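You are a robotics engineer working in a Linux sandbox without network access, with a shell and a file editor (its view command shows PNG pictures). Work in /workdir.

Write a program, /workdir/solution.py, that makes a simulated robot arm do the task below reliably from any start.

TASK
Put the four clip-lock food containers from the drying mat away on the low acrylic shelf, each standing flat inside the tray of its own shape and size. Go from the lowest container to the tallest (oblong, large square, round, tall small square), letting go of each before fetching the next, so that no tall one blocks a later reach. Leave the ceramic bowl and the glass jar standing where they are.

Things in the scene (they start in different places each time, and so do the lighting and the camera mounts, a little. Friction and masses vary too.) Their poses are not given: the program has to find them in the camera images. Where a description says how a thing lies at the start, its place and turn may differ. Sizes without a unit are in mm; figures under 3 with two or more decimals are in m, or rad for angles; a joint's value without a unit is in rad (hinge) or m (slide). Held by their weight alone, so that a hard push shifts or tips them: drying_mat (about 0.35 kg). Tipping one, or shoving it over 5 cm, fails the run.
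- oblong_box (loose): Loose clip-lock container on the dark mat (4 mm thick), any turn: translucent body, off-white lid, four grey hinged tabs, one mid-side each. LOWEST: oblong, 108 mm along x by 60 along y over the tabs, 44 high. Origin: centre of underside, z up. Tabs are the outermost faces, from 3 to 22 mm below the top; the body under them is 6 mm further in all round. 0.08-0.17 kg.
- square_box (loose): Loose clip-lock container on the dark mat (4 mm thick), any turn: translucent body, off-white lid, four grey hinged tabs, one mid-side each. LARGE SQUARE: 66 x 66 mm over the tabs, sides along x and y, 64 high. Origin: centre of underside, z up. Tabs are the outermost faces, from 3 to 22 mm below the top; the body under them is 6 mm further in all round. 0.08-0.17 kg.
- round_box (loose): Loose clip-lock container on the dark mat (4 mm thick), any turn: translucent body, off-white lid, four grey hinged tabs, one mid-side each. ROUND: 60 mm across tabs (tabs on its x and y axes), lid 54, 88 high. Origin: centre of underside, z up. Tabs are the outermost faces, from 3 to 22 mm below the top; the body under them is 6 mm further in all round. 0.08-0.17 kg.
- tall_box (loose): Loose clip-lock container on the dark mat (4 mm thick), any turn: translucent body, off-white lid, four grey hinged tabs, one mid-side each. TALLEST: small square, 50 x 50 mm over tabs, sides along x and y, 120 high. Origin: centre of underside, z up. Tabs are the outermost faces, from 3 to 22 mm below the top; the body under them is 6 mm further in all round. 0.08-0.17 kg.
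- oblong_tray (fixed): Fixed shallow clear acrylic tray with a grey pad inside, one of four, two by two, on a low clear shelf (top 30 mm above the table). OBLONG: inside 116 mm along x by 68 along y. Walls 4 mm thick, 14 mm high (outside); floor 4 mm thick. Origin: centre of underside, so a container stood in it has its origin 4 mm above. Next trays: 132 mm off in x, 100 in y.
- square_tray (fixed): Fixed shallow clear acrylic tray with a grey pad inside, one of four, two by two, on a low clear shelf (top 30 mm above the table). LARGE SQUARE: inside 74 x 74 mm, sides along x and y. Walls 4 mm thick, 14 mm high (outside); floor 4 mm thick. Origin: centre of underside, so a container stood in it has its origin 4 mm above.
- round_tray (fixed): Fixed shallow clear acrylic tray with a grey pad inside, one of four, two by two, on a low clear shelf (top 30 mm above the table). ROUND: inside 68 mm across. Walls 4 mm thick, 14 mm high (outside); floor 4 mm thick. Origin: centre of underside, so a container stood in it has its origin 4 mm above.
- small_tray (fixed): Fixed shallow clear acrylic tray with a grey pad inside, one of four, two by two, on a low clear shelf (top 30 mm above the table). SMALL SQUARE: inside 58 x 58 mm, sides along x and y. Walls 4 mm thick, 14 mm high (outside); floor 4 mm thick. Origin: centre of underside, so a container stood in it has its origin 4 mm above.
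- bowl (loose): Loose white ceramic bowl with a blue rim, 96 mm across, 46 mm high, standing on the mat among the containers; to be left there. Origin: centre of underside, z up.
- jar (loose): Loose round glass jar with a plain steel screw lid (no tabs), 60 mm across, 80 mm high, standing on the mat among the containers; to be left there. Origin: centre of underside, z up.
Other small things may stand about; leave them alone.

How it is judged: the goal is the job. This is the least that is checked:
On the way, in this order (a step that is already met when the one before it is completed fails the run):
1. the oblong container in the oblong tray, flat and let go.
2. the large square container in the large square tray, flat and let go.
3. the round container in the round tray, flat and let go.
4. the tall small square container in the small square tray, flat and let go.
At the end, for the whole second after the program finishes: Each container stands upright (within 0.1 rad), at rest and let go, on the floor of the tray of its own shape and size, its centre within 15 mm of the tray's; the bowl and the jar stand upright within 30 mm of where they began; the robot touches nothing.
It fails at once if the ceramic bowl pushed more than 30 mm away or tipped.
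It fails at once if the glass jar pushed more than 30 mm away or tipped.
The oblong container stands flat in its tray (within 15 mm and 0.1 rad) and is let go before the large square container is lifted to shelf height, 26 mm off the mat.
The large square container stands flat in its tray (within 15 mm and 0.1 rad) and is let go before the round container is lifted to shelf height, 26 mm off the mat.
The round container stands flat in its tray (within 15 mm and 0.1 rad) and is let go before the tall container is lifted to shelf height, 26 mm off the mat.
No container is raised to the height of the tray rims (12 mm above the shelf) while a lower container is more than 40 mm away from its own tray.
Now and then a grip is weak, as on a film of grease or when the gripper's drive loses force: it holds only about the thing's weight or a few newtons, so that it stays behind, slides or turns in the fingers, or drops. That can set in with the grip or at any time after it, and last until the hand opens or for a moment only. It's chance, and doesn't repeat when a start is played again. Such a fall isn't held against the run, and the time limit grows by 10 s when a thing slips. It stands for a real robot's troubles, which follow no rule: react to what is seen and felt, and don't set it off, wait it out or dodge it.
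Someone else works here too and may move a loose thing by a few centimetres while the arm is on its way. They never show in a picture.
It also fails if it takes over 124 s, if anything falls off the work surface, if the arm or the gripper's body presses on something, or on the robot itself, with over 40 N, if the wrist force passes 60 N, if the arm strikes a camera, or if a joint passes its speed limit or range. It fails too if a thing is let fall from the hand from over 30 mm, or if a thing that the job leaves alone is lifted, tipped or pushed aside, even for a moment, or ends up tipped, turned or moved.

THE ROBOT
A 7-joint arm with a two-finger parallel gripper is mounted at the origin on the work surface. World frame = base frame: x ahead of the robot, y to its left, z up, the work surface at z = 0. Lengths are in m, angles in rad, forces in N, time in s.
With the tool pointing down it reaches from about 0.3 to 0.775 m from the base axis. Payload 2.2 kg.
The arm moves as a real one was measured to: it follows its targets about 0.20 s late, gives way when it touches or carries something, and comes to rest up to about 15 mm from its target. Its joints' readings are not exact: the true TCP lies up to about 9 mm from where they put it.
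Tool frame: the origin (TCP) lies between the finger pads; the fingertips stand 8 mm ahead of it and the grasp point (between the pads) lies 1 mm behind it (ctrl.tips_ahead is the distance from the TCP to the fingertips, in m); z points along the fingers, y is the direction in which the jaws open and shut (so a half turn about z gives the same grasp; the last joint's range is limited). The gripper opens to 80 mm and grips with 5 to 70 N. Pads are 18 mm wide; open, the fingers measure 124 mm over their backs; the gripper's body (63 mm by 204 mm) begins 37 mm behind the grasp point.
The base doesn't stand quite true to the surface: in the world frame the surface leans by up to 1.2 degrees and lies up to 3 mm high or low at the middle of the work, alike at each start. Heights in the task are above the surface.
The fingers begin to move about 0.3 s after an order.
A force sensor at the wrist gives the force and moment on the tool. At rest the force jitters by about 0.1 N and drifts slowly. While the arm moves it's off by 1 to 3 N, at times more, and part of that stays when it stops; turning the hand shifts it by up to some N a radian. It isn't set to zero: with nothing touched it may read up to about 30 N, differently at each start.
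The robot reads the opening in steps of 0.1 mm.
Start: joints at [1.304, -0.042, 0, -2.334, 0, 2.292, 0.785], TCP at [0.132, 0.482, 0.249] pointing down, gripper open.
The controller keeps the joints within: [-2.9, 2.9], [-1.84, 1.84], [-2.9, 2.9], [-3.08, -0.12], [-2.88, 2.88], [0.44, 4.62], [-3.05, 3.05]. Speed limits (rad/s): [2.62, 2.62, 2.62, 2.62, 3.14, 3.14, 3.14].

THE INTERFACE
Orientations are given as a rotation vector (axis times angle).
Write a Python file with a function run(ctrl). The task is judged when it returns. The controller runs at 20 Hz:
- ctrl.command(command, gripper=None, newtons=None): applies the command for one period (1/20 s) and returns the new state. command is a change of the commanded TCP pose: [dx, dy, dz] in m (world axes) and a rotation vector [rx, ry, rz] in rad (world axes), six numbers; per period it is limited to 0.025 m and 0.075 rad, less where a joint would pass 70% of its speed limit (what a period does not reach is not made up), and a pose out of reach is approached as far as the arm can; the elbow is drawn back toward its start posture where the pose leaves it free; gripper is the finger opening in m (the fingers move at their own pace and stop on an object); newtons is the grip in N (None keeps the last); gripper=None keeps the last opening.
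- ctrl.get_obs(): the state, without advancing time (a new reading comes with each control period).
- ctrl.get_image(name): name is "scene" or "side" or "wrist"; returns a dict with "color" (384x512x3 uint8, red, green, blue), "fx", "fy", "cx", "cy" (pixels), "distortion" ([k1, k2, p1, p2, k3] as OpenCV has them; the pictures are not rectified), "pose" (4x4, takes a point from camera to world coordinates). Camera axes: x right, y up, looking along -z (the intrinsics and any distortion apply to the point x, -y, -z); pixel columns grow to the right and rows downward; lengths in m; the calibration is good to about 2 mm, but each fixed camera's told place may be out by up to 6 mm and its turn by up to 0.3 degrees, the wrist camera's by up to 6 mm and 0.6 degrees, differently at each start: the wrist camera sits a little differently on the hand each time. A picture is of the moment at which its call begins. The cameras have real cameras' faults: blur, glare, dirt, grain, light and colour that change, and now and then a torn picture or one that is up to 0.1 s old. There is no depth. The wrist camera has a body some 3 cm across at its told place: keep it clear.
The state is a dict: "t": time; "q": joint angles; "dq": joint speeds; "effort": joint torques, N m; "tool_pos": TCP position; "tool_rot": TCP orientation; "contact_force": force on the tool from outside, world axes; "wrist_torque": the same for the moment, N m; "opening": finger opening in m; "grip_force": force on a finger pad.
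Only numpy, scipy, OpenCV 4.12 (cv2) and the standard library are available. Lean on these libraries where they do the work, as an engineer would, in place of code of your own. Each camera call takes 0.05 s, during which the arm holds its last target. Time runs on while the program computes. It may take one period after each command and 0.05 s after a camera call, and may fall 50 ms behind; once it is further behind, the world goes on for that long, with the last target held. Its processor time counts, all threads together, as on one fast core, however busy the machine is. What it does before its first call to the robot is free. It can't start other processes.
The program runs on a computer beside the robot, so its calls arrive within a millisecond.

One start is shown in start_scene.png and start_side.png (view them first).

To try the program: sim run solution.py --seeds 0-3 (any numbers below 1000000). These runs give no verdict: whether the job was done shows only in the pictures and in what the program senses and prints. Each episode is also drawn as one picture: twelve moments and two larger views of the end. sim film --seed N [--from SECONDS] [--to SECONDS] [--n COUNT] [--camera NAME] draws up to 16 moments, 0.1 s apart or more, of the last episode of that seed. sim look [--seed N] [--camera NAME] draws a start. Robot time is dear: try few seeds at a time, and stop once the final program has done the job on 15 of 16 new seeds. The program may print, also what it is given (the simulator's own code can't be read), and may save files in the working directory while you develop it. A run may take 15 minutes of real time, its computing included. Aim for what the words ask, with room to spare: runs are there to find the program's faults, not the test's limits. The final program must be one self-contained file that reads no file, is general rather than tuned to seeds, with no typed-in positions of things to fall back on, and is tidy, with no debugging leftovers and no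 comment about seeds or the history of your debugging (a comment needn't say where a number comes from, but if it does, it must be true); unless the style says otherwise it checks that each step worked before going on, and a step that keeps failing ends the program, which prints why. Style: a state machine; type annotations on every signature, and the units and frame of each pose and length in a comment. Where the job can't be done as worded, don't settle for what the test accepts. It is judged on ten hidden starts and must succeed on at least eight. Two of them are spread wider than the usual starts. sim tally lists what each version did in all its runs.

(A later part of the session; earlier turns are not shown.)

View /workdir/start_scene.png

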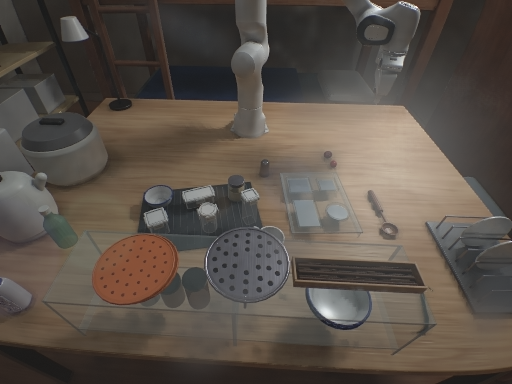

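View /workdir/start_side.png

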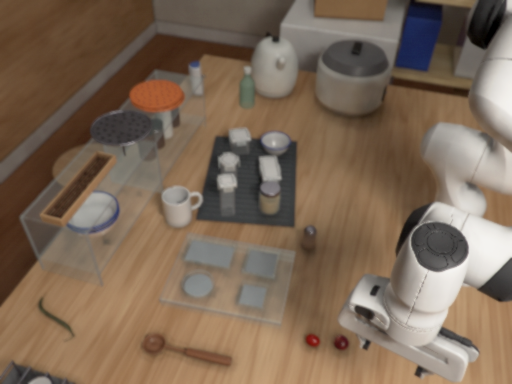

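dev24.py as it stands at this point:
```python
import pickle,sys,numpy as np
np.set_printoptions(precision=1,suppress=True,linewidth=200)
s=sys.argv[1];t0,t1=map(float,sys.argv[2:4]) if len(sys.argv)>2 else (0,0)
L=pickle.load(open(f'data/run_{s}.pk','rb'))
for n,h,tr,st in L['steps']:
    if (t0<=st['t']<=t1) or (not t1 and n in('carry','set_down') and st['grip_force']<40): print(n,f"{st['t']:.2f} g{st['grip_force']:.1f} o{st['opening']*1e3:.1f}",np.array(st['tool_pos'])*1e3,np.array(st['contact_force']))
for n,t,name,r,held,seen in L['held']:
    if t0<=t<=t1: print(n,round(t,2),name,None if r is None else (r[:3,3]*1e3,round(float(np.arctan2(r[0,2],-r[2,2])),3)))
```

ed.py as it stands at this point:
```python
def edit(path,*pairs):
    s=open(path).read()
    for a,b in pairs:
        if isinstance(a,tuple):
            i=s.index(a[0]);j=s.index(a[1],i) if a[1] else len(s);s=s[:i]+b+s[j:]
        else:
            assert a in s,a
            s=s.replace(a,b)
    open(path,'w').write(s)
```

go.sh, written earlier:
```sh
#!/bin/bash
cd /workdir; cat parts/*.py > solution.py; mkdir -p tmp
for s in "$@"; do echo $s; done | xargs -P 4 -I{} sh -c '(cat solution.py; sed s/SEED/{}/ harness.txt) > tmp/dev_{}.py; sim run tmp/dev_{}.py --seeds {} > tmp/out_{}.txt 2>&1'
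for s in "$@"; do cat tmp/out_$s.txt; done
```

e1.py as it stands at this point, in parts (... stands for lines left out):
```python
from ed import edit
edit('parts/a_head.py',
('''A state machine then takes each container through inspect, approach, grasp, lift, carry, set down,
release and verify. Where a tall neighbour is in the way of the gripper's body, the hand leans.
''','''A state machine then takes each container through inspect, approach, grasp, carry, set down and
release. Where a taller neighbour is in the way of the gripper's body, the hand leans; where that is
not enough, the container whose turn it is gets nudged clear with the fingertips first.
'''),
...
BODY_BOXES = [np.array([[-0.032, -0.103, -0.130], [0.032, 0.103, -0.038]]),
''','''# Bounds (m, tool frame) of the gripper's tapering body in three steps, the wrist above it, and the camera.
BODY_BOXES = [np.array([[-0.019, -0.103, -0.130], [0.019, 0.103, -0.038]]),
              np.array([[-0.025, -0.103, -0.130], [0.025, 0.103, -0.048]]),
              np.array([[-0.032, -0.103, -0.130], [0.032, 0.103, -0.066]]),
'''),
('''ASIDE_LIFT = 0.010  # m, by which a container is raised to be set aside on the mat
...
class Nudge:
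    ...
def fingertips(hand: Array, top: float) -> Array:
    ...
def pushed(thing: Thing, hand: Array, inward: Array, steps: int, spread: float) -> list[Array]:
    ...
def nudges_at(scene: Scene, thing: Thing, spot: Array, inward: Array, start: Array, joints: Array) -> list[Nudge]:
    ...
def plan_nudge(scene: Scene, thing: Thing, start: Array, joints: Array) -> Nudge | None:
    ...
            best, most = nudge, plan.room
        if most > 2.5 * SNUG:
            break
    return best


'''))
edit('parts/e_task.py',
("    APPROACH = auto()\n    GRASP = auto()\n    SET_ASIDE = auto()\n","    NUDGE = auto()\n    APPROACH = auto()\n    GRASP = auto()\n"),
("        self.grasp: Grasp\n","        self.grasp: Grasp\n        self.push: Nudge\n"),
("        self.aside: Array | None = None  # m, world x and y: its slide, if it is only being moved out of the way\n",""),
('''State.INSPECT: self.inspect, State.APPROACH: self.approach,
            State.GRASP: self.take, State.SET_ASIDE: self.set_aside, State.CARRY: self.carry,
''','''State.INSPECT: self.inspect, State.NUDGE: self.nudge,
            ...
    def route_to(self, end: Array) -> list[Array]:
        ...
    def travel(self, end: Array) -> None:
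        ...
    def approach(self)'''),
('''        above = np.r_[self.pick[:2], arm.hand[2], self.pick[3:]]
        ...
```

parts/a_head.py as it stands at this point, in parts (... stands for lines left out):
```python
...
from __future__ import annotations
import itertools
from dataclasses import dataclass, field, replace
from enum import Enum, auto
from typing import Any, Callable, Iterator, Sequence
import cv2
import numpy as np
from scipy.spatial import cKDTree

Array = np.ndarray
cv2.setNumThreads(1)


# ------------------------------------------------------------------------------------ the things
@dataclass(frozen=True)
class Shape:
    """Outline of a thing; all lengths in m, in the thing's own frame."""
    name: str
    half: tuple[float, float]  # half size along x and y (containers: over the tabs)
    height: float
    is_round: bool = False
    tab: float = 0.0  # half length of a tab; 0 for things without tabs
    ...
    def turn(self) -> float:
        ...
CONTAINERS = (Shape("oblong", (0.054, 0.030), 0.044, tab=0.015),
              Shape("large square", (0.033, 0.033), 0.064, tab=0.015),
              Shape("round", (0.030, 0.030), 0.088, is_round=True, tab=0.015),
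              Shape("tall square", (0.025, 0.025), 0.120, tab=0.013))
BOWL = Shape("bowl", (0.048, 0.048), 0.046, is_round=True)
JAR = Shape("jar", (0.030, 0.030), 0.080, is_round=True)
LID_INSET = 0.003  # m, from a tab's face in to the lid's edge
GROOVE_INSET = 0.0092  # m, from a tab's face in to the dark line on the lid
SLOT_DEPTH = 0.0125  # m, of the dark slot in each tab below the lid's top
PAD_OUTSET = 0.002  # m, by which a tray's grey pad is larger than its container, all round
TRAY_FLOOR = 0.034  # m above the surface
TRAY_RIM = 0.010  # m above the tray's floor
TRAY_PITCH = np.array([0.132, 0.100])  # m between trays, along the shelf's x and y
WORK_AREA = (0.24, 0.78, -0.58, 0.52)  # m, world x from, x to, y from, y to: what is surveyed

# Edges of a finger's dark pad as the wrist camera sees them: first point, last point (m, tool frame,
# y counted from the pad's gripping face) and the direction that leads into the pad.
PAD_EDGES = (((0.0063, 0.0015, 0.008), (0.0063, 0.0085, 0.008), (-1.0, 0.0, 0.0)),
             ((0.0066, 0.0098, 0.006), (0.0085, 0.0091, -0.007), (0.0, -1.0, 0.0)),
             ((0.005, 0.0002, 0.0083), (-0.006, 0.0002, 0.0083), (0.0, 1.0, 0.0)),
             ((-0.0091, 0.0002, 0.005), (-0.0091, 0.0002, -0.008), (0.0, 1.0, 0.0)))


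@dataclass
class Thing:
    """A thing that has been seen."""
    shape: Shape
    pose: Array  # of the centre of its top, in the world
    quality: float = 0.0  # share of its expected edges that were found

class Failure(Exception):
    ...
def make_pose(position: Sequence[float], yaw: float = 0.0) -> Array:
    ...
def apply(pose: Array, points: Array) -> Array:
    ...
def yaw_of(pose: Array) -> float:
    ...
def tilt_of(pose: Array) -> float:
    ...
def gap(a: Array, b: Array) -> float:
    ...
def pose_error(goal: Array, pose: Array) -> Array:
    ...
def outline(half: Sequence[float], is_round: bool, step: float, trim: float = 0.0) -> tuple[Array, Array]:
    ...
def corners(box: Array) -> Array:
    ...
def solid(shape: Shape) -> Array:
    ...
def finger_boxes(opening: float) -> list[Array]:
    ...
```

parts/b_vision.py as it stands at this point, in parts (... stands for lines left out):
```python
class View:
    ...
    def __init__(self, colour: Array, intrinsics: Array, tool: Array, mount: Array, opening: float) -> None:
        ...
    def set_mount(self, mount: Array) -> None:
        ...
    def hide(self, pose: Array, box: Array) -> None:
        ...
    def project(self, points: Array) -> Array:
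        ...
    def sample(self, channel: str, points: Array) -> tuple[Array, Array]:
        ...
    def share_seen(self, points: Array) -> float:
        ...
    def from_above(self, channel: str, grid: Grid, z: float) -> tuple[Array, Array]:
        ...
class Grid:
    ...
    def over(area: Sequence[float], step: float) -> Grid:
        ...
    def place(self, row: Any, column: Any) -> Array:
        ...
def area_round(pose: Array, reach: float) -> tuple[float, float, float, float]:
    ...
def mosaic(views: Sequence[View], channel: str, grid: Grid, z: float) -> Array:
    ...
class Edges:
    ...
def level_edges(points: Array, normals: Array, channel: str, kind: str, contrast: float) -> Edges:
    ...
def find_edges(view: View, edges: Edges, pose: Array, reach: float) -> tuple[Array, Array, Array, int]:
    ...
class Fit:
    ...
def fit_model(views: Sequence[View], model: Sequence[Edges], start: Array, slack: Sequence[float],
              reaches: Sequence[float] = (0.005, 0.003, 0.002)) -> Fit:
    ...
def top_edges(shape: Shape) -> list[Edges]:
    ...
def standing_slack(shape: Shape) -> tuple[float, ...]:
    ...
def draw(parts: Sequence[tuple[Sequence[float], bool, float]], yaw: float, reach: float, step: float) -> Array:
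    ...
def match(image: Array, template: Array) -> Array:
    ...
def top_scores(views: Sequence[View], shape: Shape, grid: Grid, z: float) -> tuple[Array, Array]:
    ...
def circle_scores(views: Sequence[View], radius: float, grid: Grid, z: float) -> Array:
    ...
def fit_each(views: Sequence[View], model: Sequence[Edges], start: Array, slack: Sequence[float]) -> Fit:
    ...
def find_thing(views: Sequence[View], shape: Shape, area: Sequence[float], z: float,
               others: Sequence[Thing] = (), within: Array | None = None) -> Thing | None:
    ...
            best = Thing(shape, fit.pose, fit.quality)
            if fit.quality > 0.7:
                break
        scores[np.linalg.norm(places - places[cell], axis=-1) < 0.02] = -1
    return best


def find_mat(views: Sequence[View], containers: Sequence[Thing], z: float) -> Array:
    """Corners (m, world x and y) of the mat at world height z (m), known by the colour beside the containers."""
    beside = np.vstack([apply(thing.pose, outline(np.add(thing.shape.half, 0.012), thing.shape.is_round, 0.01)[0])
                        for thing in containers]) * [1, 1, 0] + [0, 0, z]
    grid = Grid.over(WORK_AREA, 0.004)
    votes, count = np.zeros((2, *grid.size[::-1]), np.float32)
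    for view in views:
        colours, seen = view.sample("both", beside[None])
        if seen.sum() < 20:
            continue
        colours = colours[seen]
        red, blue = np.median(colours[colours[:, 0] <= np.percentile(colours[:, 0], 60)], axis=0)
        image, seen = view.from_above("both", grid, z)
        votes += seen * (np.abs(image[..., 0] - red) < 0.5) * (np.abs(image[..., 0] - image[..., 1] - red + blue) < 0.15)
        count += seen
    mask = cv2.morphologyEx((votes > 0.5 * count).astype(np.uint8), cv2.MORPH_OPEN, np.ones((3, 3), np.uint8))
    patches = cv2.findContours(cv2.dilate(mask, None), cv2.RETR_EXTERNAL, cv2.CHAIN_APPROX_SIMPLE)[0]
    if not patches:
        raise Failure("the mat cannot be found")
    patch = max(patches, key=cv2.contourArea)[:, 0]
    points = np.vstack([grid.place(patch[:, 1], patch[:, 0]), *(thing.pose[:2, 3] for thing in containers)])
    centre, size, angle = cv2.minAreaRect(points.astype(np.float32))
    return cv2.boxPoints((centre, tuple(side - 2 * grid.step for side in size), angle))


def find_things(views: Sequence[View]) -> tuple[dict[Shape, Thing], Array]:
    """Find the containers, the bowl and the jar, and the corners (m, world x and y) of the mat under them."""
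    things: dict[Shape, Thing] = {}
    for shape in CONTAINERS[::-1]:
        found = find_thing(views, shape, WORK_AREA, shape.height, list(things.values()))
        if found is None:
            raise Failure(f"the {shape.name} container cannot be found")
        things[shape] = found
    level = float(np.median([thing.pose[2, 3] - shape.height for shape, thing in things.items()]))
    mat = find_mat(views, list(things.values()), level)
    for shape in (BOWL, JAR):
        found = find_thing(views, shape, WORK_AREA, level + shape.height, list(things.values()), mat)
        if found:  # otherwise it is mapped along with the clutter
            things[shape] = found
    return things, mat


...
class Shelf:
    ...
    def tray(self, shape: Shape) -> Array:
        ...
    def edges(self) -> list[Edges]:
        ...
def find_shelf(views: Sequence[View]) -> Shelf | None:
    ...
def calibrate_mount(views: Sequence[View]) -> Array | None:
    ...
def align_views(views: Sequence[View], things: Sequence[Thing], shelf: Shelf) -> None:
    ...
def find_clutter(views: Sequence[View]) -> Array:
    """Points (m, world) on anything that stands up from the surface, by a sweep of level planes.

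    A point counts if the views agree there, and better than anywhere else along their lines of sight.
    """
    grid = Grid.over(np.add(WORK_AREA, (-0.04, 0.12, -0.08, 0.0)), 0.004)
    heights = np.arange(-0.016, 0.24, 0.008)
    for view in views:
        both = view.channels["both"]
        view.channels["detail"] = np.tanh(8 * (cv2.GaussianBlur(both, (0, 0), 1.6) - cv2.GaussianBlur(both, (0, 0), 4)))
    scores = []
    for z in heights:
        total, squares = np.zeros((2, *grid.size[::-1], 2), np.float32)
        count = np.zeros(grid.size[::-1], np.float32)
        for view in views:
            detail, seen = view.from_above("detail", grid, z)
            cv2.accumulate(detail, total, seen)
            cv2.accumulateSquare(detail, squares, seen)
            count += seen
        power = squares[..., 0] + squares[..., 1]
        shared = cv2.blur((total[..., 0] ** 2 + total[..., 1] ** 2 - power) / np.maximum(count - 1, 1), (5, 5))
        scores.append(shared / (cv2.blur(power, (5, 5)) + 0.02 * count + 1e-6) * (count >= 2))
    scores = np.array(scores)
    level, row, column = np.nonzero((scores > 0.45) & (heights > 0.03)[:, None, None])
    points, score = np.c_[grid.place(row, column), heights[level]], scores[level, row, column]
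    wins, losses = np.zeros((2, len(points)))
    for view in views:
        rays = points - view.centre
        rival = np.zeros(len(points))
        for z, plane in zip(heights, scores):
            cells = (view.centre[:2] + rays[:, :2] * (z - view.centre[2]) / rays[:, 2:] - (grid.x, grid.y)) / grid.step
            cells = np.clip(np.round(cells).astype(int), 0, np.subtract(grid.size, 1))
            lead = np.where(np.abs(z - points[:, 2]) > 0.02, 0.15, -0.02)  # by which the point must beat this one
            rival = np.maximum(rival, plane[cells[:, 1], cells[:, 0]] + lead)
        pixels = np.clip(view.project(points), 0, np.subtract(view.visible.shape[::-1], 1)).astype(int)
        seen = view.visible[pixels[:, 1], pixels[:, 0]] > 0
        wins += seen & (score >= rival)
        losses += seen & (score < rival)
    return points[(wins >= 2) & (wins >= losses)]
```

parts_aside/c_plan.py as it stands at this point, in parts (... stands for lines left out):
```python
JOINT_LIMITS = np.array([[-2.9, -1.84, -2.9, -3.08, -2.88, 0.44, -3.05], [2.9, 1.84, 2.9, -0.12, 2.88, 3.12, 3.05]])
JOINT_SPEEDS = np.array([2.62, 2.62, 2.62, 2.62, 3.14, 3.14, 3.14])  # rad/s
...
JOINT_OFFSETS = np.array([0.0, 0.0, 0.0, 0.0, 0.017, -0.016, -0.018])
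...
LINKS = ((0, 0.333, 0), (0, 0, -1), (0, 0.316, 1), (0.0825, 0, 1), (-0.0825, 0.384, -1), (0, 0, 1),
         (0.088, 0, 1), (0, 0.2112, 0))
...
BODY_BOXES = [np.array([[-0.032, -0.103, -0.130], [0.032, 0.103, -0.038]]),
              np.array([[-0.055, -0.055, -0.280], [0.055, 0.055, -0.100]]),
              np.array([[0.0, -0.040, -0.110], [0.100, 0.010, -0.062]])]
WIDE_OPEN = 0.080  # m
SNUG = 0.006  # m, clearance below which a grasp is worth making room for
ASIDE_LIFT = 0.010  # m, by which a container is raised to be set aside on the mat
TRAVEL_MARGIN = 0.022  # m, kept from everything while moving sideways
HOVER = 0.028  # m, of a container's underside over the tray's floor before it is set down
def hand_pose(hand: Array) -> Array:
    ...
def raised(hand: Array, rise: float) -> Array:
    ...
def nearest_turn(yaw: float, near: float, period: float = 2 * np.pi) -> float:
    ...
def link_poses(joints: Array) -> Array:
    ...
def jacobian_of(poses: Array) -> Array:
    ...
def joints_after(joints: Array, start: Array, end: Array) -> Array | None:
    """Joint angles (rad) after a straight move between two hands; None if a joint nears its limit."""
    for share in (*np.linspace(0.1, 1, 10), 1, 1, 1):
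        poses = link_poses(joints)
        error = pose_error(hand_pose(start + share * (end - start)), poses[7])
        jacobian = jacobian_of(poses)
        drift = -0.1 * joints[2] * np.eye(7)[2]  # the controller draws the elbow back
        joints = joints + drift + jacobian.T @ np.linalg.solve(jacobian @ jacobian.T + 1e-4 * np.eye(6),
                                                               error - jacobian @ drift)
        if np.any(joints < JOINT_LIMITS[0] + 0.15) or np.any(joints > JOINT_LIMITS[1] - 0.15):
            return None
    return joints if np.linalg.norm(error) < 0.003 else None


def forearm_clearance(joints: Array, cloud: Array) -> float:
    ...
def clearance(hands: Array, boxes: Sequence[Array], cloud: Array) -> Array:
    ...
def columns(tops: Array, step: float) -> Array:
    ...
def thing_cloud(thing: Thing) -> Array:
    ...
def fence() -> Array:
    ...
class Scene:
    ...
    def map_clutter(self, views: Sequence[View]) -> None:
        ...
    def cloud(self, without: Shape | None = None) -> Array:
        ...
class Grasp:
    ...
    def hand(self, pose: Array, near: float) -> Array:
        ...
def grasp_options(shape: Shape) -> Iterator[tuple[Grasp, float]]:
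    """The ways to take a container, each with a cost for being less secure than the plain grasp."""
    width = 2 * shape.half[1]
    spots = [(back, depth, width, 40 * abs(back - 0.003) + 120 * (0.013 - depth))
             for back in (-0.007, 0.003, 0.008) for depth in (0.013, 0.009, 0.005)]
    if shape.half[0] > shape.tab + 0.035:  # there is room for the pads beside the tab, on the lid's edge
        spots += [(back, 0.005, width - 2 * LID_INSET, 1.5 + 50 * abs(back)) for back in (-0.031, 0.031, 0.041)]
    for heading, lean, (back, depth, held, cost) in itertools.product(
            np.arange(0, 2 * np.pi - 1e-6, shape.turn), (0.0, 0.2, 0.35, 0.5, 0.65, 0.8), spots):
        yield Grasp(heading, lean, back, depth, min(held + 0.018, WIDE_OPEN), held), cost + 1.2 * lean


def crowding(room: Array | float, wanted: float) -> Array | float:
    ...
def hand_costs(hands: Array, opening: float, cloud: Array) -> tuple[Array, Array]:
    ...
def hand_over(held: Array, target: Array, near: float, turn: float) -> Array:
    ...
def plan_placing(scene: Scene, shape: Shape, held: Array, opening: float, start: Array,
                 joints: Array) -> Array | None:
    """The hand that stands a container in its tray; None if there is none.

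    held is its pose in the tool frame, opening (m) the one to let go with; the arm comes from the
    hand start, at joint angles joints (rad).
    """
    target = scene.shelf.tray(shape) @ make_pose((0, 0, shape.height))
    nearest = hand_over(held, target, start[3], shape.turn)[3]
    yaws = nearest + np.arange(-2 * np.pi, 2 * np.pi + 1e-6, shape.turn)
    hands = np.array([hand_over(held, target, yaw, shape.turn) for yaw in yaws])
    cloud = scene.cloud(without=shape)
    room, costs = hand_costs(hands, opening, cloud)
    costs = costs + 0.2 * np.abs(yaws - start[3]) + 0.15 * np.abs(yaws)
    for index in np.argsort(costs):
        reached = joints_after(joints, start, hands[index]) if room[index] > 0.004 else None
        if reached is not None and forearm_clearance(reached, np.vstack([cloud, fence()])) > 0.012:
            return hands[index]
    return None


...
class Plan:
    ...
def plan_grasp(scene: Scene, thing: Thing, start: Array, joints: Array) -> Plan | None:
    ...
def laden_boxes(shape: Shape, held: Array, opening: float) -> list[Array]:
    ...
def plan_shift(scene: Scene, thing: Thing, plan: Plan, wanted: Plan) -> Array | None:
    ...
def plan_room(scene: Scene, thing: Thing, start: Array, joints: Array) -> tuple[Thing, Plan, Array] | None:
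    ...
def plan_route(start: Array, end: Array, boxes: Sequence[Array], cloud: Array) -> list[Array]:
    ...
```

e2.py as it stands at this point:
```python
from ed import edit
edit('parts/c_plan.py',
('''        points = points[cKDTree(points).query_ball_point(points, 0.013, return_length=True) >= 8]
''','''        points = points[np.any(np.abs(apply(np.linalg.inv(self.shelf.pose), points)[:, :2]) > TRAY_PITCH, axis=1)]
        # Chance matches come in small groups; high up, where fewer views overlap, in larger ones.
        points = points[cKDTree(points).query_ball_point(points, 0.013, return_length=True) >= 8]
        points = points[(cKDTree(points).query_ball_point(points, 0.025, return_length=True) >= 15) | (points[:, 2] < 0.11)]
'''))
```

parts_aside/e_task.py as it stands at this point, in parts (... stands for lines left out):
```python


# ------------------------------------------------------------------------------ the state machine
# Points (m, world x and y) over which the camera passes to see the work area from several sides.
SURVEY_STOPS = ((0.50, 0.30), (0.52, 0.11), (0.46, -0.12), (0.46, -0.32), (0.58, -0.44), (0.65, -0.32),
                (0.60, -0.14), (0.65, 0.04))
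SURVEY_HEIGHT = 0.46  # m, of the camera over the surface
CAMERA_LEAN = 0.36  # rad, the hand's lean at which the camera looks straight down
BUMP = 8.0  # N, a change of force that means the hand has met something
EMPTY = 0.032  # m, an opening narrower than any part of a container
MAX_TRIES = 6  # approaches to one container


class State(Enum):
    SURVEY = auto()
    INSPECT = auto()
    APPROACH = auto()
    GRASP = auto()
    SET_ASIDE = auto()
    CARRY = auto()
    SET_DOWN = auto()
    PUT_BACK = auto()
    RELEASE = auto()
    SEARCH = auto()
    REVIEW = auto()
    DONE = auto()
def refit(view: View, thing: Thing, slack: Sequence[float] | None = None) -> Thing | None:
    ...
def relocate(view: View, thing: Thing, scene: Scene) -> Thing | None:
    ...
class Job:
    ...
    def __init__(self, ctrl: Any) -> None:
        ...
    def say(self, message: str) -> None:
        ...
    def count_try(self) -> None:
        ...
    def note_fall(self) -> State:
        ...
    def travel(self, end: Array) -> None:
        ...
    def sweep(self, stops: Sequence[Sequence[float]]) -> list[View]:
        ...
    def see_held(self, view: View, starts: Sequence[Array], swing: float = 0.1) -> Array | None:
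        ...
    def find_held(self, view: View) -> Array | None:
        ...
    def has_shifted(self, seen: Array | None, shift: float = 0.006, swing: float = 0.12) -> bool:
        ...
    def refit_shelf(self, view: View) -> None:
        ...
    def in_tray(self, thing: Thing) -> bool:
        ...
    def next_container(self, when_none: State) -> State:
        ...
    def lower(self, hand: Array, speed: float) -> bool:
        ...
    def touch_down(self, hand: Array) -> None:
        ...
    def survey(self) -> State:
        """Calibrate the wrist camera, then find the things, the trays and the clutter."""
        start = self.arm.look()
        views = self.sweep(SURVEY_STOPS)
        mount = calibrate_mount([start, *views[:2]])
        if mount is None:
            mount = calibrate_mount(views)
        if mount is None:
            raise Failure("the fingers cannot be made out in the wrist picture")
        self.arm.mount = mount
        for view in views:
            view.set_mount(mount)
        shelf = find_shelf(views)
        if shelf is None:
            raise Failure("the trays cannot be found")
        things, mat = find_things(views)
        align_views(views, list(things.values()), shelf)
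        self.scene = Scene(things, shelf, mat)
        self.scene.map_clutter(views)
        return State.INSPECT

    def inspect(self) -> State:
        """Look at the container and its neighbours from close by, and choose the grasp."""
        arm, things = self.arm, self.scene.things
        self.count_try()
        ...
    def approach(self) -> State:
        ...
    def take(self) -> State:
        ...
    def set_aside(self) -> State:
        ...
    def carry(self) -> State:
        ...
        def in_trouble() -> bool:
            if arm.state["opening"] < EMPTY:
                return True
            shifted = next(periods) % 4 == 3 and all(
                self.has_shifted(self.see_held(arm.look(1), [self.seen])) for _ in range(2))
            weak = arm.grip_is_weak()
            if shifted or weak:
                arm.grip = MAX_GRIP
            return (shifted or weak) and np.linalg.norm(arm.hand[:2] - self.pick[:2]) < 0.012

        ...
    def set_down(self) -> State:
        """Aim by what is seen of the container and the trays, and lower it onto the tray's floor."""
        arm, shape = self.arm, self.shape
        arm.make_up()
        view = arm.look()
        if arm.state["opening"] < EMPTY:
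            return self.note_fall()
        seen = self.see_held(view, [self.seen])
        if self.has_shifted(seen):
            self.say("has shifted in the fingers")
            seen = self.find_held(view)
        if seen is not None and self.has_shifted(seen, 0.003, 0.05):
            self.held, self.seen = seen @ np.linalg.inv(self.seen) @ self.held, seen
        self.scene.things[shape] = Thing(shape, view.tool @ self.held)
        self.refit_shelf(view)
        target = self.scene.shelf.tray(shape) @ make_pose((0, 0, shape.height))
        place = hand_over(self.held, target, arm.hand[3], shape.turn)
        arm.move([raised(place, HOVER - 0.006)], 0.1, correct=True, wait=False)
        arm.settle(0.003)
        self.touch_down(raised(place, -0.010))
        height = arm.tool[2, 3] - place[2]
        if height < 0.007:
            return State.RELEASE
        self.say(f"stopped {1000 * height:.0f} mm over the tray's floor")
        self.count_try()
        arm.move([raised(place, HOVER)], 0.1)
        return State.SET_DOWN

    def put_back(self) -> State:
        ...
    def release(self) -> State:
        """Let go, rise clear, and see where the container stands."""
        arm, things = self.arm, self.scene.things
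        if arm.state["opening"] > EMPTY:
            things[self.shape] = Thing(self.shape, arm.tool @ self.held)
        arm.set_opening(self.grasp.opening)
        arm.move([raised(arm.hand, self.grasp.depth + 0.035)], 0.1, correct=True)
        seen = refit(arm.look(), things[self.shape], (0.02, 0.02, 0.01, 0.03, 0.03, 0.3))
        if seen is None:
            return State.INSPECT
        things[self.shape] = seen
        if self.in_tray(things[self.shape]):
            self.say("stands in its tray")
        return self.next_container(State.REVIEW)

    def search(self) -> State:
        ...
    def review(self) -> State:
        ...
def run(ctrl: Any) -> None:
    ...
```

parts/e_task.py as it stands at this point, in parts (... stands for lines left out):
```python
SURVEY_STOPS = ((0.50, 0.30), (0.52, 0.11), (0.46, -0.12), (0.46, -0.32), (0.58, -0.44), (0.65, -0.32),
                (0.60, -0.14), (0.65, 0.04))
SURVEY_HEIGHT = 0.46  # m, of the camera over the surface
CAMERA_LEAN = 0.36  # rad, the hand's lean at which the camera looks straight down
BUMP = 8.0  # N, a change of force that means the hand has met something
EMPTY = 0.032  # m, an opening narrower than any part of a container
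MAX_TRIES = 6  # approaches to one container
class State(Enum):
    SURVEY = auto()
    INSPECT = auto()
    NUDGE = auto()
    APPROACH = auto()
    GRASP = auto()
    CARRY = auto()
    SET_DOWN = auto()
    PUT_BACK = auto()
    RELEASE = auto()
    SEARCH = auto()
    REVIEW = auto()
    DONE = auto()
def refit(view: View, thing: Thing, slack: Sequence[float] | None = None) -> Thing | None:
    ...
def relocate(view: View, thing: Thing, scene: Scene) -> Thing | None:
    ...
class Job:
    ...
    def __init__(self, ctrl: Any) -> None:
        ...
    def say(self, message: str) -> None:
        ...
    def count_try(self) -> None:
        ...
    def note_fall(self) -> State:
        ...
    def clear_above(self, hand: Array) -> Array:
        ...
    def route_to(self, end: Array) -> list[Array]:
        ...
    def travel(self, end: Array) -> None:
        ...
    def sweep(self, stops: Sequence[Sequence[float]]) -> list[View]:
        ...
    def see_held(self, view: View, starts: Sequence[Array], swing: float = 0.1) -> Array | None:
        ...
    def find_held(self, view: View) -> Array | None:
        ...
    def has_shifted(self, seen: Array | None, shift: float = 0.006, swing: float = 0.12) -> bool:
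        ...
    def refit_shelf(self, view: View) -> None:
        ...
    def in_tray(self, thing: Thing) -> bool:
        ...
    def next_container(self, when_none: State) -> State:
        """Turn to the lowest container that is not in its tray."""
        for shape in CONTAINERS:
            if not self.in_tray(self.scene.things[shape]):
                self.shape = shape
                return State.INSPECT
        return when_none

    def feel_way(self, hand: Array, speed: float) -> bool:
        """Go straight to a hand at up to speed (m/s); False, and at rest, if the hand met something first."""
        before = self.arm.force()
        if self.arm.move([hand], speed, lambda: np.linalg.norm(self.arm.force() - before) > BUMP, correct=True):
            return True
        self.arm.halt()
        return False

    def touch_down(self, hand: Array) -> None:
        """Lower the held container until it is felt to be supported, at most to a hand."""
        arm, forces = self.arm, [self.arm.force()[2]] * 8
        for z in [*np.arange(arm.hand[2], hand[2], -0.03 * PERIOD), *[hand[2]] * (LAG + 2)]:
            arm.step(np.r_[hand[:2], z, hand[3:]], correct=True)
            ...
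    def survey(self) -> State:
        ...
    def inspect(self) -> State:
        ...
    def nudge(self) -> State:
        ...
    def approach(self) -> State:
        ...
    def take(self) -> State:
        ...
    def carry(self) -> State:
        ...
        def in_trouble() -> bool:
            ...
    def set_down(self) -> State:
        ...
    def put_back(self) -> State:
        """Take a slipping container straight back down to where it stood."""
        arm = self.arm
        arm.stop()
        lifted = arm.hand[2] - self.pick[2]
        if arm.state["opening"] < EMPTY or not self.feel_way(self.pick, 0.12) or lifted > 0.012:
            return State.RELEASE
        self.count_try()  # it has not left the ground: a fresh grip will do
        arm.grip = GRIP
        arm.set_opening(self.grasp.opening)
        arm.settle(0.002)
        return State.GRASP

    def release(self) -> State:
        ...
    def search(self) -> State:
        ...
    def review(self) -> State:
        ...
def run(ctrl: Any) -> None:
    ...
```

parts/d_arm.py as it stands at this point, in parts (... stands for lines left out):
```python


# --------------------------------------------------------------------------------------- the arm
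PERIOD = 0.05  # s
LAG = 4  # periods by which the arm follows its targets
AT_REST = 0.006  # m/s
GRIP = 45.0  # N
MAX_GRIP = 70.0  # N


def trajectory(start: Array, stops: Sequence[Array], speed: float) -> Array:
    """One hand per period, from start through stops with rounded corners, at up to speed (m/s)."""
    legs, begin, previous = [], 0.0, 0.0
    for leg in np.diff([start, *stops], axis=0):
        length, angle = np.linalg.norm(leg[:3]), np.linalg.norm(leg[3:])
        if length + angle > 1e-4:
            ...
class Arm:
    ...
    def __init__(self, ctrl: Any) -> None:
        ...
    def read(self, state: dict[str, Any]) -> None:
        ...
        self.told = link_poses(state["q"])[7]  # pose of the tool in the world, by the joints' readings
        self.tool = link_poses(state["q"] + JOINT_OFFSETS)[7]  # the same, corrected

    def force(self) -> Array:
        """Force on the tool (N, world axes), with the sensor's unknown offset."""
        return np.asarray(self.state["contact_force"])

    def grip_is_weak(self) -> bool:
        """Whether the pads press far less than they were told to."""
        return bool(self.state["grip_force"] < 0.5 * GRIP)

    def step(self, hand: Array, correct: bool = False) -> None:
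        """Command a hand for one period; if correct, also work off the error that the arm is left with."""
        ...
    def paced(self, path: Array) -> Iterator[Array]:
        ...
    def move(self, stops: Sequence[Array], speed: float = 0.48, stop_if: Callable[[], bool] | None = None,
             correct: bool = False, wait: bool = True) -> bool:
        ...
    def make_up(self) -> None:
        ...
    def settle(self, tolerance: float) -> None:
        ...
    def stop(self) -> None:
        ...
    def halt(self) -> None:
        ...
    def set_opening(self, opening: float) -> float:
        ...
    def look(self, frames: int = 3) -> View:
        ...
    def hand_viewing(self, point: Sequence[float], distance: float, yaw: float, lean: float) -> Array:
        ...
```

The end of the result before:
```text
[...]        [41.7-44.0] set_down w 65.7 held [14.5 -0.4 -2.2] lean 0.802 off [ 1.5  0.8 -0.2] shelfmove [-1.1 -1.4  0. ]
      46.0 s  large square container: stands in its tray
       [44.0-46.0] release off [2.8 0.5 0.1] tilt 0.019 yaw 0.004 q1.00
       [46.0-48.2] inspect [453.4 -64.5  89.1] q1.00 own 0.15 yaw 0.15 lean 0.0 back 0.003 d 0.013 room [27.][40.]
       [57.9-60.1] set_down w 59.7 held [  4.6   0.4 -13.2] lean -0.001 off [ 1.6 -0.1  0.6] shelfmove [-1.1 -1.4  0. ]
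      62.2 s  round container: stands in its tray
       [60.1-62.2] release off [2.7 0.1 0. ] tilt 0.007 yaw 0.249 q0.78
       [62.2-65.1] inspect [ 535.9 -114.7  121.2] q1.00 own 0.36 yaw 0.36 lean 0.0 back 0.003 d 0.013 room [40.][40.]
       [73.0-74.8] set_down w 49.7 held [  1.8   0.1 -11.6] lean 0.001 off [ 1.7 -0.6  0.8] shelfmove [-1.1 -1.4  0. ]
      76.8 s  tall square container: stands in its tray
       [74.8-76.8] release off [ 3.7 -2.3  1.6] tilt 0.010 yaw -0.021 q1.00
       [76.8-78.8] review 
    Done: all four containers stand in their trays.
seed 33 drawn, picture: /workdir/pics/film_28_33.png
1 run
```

```bash
cd /workdir && cat > dev30.py <<'E'
import pickle,sys,numpy as np,itertools
for s in sys.argv[1:]:
    L=pickle.load(open(f'data/run_{s}.pk','rb'))
    st=[(n,x) for n,h,tr,x in L['steps'] if n in('carry','set_down')]
    for k,g in itertools.groupby(st,key=lambda a:a[1]['grip_force']<40):
        g=list(g)
        if k: print(s,g[0][0],f"{g[0][1]['t']:.1f}-{g[-1][1]['t']:.1f}",'grip',[round(x['grip_force'],1) for n,x in g[::max(1,len(g)//6)]],'z',round(g[0][1]['tool_pos'][2],3))
    print(s,'lost in-hand fits',[(round(t,1),name) for n,t,name,r,*_ in L['held'] if r is None][:12], 'max z',[round(max(x['tool_pos'][2] for n,x in g),2) for k,g in itertools.groupby(st,key=lambda a:a[0]) if k=='carry'])
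E
python3 dev30.py 30 31 32 33; python3 dev24.py 32 50 55 | grep square
```

View /workdir/pics/film_27_32.png

```text
30 lost in-hand fits [] max z [np.float64(0.15), np.float64(0.17), np.float64(0.2), np.float64(0.18)]
31 lost in-hand fits [] max z [np.float64(0.18), np.float64(0.21), np.float64(0.15), np.float64(0.26)]
32 carry 54.0-54.0 grip [14.3] z 0.131
32 lost in-hand fits [(54.3, 'large square'), (54.3, 'large square'), (54.6, 'large square'), (54.6, 'large square'), (54.9, 'large square')] max z [np.float64(0.18), np.float64(0.16), np.float64(0.2), np.float64(0.22)]
33 lost in-hand fits [] max z [np.float64(0.15), np.float64(0.23), np.float64(0.19), np.float64(0.23)]
take 50.09 large square (array([  1.8,  -0.3, -12.2]), 0.001)
take 50.09 large square (array([  1.6,  -0.3, -12.6]), 0.039)
carry 50.29 large square (array([  1.5,  -0.3, -12.7]), 0.046)
carry 50.54 large square (array([  1.5,  -0.3, -12.7]), 0.047)
carry 50.79 large square (array([  1.5,  -0.3, -12.7]), 0.049)
carry 51.04 large square (array([  1.5,  -0.3, -12.7]), 0.05)
carry 51.29 large square (array([  1.5,  -0.2, -12.7]), 0.047)
carry 51.54 large square (array([  1.5,  -0.1, -12.6]), 0.044)
carry 51.79 large square (array([  1.5,   0. , -12.6]), 0.044)
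carry 52.04 large square (array([  1.6,   0.2, -12.7]), 0.044)
carry 52.29 large square (array([  1.7,   0.2, -13. ]), 0.053)
carry 52.54 large square (array([  1.8,   0.3, -13.2]), 0.058)
carry 52.79 large square (array([  1.8,   0.3, -13.2]), 0.061)
carry 53.04 large square (array([  1.6,   0.2, -12.8]), 0.054)
carry 53.29 large square (array([  1.2,   0.1, -12. ]), 0.044)
carry 53.54 large square (array([  1.3,   0.2, -12. ]), 0.04)
carry 53.79 large square (array([  1.4,   0.2, -12.2]), 0.041)
carry 54.04 large square (array([  1.3,   0.1, -11.9]), 0.037)
carry 54.29 large square None
carry 54.29 large square None
carry 54.59 large square None
carry 54.59 large square None
set_down 54.94 large square None
set_down 54.94 large square (array([ 2.4,  0.1, -5.9]), 0.034)
```

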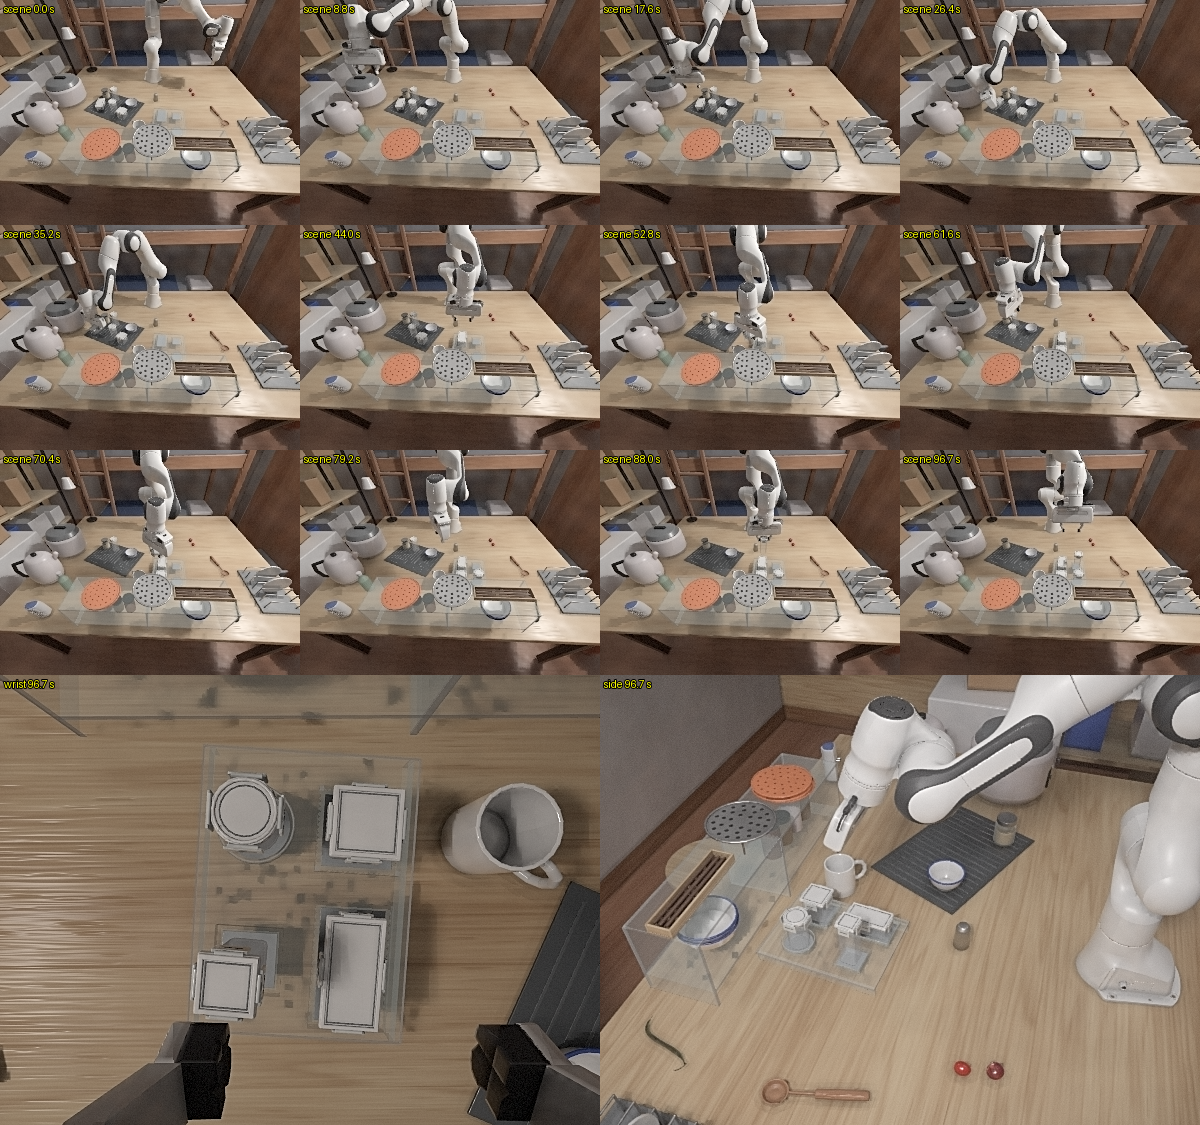

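```bash
cd /workdir && cat > dev31.py <<'E'
import pickle,sys,numpy as np
np.set_printoptions(precision=1,suppress=True,linewidth=200)
for s,t0,t1 in (('2',56,58.5),('3',50,52.5),('2',40.2,47)):
    L=pickle.load(open(f'data/run_{s}.pk','rb'));print(s)
    T=np.array([x['t'] for n,h,tr,x in L['steps']])
    for n,t,name,r,*_ in L['held']:
        if t0<=t<=t1:
            x=L['steps'][np.abs(T-t).argmin()][3];print(' ',n,round(t,2),name,None if r is None else r[:3,3]*1e3,'z',round(x['tool_pos'][2]*1e3),'g',round(x['grip_force'],1),'o',round(x['opening']*1e3,1),'fz',round(x['contact_force'][2],1))
E
python3 dev31.py | head -50
```

```text
2
  take 56.15 round [  1.7   0.1 -12.4] z 76 g 4.6 o 59.9 fz -13.7
3
  take 50.18 round [  4.5   0.3 -11.9] z 78 g 2.5 o 59.9 fz 0.5
2
  take 40.25 large square [  7.1  -0.1 -10.8] z 51 g 28.9 o 65.9 fz -14.5
  carry 40.45 large square [  7.2  -0.2 -10.9] z 51 g 28.9 o 65.9 fz -15.5
  carry 40.7 large square [  7.3  -0.2 -10.9] z 64 g 28.9 o 65.9 fz -17.1
  carry 40.95 large square [  7.2  -0.2 -10.9] z 120 g 28.9 o 65.9 fz -15.9
  carry 41.2 large square [  7.2  -0.2 -10.9] z 171 g 28.9 o 65.9 fz -13.2
  carry 41.45 large square [  7.1  -0.2 -10.8] z 180 g 28.9 o 65.9 fz -16.0
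  carry 41.7 large square [  7.2  -0.2 -10.9] z 176 g 28.9 o 65.9 fz -15.3
  carry 41.95 large square [  7.2  -0.2 -10.9] z 176 g 28.9 o 65.9 fz -15.2
  carry 42.2 large square [  7.4  -0.2 -11.2] z 178 g 28.9 o 65.9 fz -15.7
  carry 42.45 large square [  7.2  -0.2 -10.8] z 179 g 28.9 o 65.9 fz -14.5
  carry 42.7 large square [  7.3  -0.2 -10.8] z 183 g 28.9 o 65.9 fz -15.6
  carry 42.95 large square [  7.3  -0.2 -10.7] z 186 g 28.9 o 65.9 fz -14.7
  carry 43.2 large square [  7.1  -0.2 -10.6] z 188 g 28.9 o 65.9 fz -13.8
  carry 43.45 large square [  7.1  -0.2 -10.5] z 188 g 28.9 o 65.9 fz -15.7
  carry 43.7 large square [  7.1  -0.2 -10.6] z 186 g 28.9 o 65.9 fz -14.2
  carry 43.95 large square [  7.1  -0.2 -10.5] z 170 g 28.9 o 65.9 fz -15.1
  carry 44.2 large square [  7.1  -0.2 -10.6] z 131 g 28.9 o 65.9 fz -16.1
  carry 44.45 large square [  7.1  -0.2 -10.6] z 111 g 28.9 o 65.9 fz -15.7
  carry 44.7 large square [  7.1  -0.2 -10.6] z 113 g 28.9 o 65.9 fz -15.4
  set_down 44.95 large square [  7.1  -0.2 -10.6] z 112 g 28.9 o 65.9 fz -15.4
```

```bash
cd /workdir && cat > e3.py <<'E'
from ed import edit
edit('parts/a_head.py',("WORK_AREA = (0.24,","WORK_AREA = (0.20,"))
edit('parts/b_vision.py',("np.add(WORK_AREA, (-0.04, 0.12,","np.add(WORK_AREA, (0.0, 0.12,"),
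(("def find_things","@dataclass\nclass Shelf"),'''def find_things(views: Sequence[View]) -> tuple[dict[Shape, Thing], Array | None]:
    """Find the containers, the bowl and the jar, and the corners (m, world x and y) of the mat under them.

    Whatever is not found is left out; without all containers, the rest is not looked for.
    """
    things: dict[Shape, Thing] = {}
    for shape in CONTAINERS[::-1]:
        found = find_thing(views, shape, WORK_AREA, shape.height, list(things.values()))
        if found is None:
            return things, None
        things[shape] = found
    level = float(np.median([thing.pose[2, 3] - shape.height for shape, thing in things.items()]))
    mat = find_mat(views, list(things.values()), level)
    for shape in (BOWL, JAR):
        found = find_thing(views, shape, WORK_AREA, level + shape.height, list(things.values()), mat)
        if found:
            things[shape] = found
    return things, mat


'''),
('''def find_mat(views: Sequence[View], containers: Sequence[Thing], z: float) -> Array:''','''def find_mat(views: Sequence[View], containers: Sequence[Thing], z: float) -> Array | None:'''),
('''        raise Failure("the mat cannot be found")''','''        return None'''))
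edit('parts/c_plan.py',
('''width, 40 * abs(back - 0.003) + 120 * (0.013 - depth))
             for back in (-0.007, 0.003, 0.008) for depth in (0.013, 0.009, 0.005)]''','''width, 40 * abs(back - 0.003) + 110 * (0.016 - depth))
             for back in (-0.007, 0.003, 0.008) for depth in (0.016, 0.012, 0.008, 0.005)]'''),
("1.5 + 50 * abs(back)","1.8 + 50 * abs(back)"))
edit('parts/e_task.py',
('''SURVEY_HEIGHT =''','''SECOND_LOOK_AT_MAT = ((0.56, -0.04), (0.37, -0.08), (0.35, -0.26), (0.36, -0.42))
SECOND_LOOK_AT_SHELF = ((0.40, 0.14), (0.40, 0.36), (0.60, 0.34))
SURVEY_HEIGHT ='''),
(("        mount = calibrate_mount([start","        align_views("),'''        mount = calibrate_mount([start, *views[:2]])
        if mount is None:
            mount = calibrate_mount(views)
        if mount is None:
            raise Failure("the fingers cannot be made out in the wrist picture")
        self.arm.mount = mount
        for view in views:
            view.set_mount(mount)
        shelf = find_shelf(views)
        if shelf is None:
            views += self.sweep(SECOND_LOOK_AT_SHELF)
            shelf = find_shelf(views)
        if shelf is None:
            raise Failure("the trays cannot be found")
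        things, mat = find_things(views)
        if len(things) < len((*CONTAINERS, BOWL, JAR)):
            views += self.sweep(SECOND_LOOK_AT_MAT)
            things, mat = find_things(views)
        if mat is None:  # a bowl or a jar that is still missing is mapped along with the clutter
            raise Failure("the four containers cannot be found on a mat")
'''),
('''    def feel_way(self, hand: Array, speed: float) -> bool:
        """Go straight to a hand at up to speed (m/s); False, and at rest, if the hand met something first."""
        before = self.arm.force()
        if self.arm.move([hand], speed, lambda: np.linalg.norm(self.arm.force() - before) > BUMP, correct=True):
            return True
        self.arm.halt()
        return False
''','''    def feel_way(self, hand: Array, speed: float, laden: bool = False) -> bool:
        """Go straight to a hand at up to speed (m/s).

        False, and at rest, if the hand met something first or, if laden, lost its load.
        """
        arm, before = self.arm, self.arm.force()
        if arm.move([hand], speed, correct=True,
                    stop_if=lambda: np.linalg.norm(arm.force() - before) > BUMP or (laden and arm.is_empty())):
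            return True
        arm.halt()
        return False
'''),
('''        if arm.state["opening"] < EMPTY or not self.feel_way(self.pick, 0.12) or lifted > 0.012:
            return State.RELEASE
''','''        if not self.feel_way(self.pick, 0.12, laden=True):
            if arm.is_empty() or arm.tool[2, 3] - self.pick[2] < MAX_SLIDE:
                return State.RELEASE
            self.count_try()  # too high to let go
            return State.PUT_BACK
        if lifted > 0.012:
            return State.RELEASE
'''),
("        if height < 0.007:\n","        if height < (MAX_SLIDE if seen is None else 0.007):\n"),
('''EMPTY = 0.032  # m, an opening narrower than any part of a container
''','''MAX_SLIDE = 0.022  # m, by which a container can slide down in the fingers and still be held
'''),
('arm.state["opening"] < EMPTY','arm.is_empty()'),('arm.state["opening"] > EMPTY','not arm.is_empty()'))
edit('parts/d_arm.py',('MAX_GRIP = 70.0  # N\n','MAX_GRIP = 70.0  # N\nEMPTY = 0.032  # m, an opening narrower than any part of a container\n'),
('    def grip_is_weak','''    def is_empty(self) -> bool:
        """Whether the fingers have closed on nothing."""
        return bool(self.state["opening"] < EMPTY)

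    def grip_is_weak'''))
E
python3 e3.py; cat >> harness.txt <<'E'

_n = dict(a=0, d=0, f=0, s=0)
_ap = Job.approach
def approach(self):
    if not _n['a']:
        _n['a'] = 1; self.scene.things[self.shape].pose[:2, 3] += (.025, -.02); self.pick[:2] += (.025, -.02); self.pick[2] += .05; print('   FAKE move')
    return _ap(self)
Job.approach = approach
_ft = find_things
def find_things(views):
    _n['f'] += 1
    return ({}, None) if _n['f'] == 1 and SEED == 33 else _ft(views)
_fs = find_shelf
def find_shelf(views):
    _n['s'] += 1
    return None if _n['s'] == 1 and SEED == 33 else _fs(views)
_st = Arm.step
def step(self, hand, correct=False):
    w = self.state['opening']
    if SEED == 30 and self.opening == 0 and not _n['d'] and .063 < w < .068 and self.state['grip_force'] > 30 and self.tool[1, 3] > .0:
        _n['d'] = 1; self.opening = .075; print('   FAKE drop', self.tool[:3, 3])
    elif 0 < _n['d'] < 20:
        _n['d'] += 1
        if _n['d'] == 8: self.opening = 0.
    return _st(self, hand, correct)
Arm.step = step
_nc = Job.next_container
def next_container(self, w):
    r = _nc(self, w)
    if self.shape is CONTAINERS[2 if SEED == 30 else 1]: raise Failure('test over')
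    return r
Job.next_container = next_container
E
sed -i 's#sed s/SEED/{}/ #sed s/SEED/{}/g #' go.sh; ./go.sh 30 33; cp harness0.txt harness.txt
```

```text
seed 30: ran (52.24 s, 2.19 s of it while the program computed)
  peaks (forces smoothed over 0.04 s; joint_speed as a share of its limit): {'wrist_N': 5.73, 'joint_speed': 0.51}
  printed:
       [0.0-13.8] survey mount [ 4.5 -0.4 -1.2] [('tall square', [572.0, -198.0, 120.0], 1.0), ('round', [553.0, -89.0, 87.0], 0.85), ('large square', [458.0, -144.0, 65.0], 1.0), ('oblong', [451.0, -248.0, 47.0], 1.0), ('bowl', [476.0, -380.0, 47.0], 0.77), ('jar', [595.0, -376.0, 81.0], 0.53)]
       [13.8-17.4] inspect [ 449.  -250.5   45.1] q1.00 own 2.87 yaw -0.27 lean 0.0 back 0.003 d 0.005 room [11.2][7.4]
       FAKE move
      19.0 s  oblong container: moved while the hand came down
       [17.4-19.0] approach [ 474.  -270.5   45.1] q1.00 err [-2.3  0.7  0.5  5.1  1.4  1.1]
       [19.0-20.6] inspect [ 448.8 -250.2   45. ] q1.00 own 2.87 yaw -0.27 lean 0.0 back 0.003 d 0.005 room [10.2][6.8]
       [20.6-23.9] approach [ 447.1 -251.1   45.1] q1.00 err [ 1.5 -1.1  0.4  0.4 -1.7 -1.2]
       [23.9-24.7] take w 59.7 held [ 3.8 -0.3 -5.4] lean 0.000
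       [28.6-30.4] set_down w 59.7 held [ 3.8 -0.3 -5.4] lean 0.000 off [ 1.7 -0.6  1.9] shelfmove [-3.7  1.5  0. ]
      32.5 s  oblong container: stands in its tray
       [30.4-32.5] release off [ 2.5 -0.2  1.7] tilt 0.009 yaw -0.004 q1.00
       [32.5-37.0] inspect [ 455.1 -146.2   66.3] q1.00 own 1.20 yaw 2.77 lean 0.0 back -0.007 d 0.016 room [20.9][37.6]
       [37.0-40.8] approach [ 456.1 -145.9   66.6] q1.00 err [ 0.4 -0.4 -0.1 -2.5 -0.7  3.2]
       [40.8-41.5] take w 65.6 held [ -9.5   0.4 -14.3] lean 0.002
       FAKE drop [0.506  0.007  0.1723]
      44.6 s  large square container: fell from the fingers
       [41.5-44.6] carry 
    Stopped in state SEARCH: the large square container cannot be found standing.
seed 30 drawn, picture: /workdir/pics/film_31_30.png
1 run
seed 33: ran (46.08 s, 2.38 s of it while the program computed)
  peaks (forces smoothed over 0.04 s; joint_speed as a share of its limit): {'wrist_N': 6.32, 'joint_speed': 0.45}
  printed:
       [0.0-25.6] survey mount [-4.6 -1.2 -0.7] [('tall square', [537.0, -115.0, 121.0], 1.0), ('round', [454.0, -62.0, 88.0], 0.88), ('large square', [480.0, -191.0, 65.0], 1.0), ('oblong', [407.0, -271.0, 45.0], 1.0), ('bowl', [532.0, -337.0, 47.0], 0.83), ('jar', [570.0, -224.0, 81.0], 0.69)]
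       [25.6-29.2] inspect [ 407.4 -271.4   45.7] q1.00 own 0.02 yaw 0.02 lean 0.0 back 0.008 d 0.016 room [18.4][30.]
       FAKE move
      30.7 s  oblong container: moved while the hand came down
       [29.2-30.7] approach [ 432.4 -291.4   45.7] q1.00 err [-2.6  0.6  1.4  4.9  1.4 -0.1]
       [30.7-32.2] inspect [ 407.4 -271.3   45.9] q1.00 own 0.02 yaw 0.02 lean 0.0 back 0.008 d 0.016 room [18.4][30.2]
       [32.2-35.9] approach [ 407.  -271.    46.3] q1.00 err [ 0.9 -0.6 -0.4  0.3 -1.3 -0.1]
       [35.9-36.7] take w 59.7 held [  8.5   0.  -14.9] lean -0.000
       [40.7-42.6] set_down w 59.7 held [  8.5   0.  -14.9] lean -0.000 off [1.5 0.2 0. ] shelfmove [-1.2 -1.8  0. ]
      44.7 s  oblong container: stands in its tray
    Stopped in state RELEASE: test over.
seed 33 drawn, picture: /workdir/pics/film_32_33.png
1 run
```

View /workdir/pics/film_31_30.png

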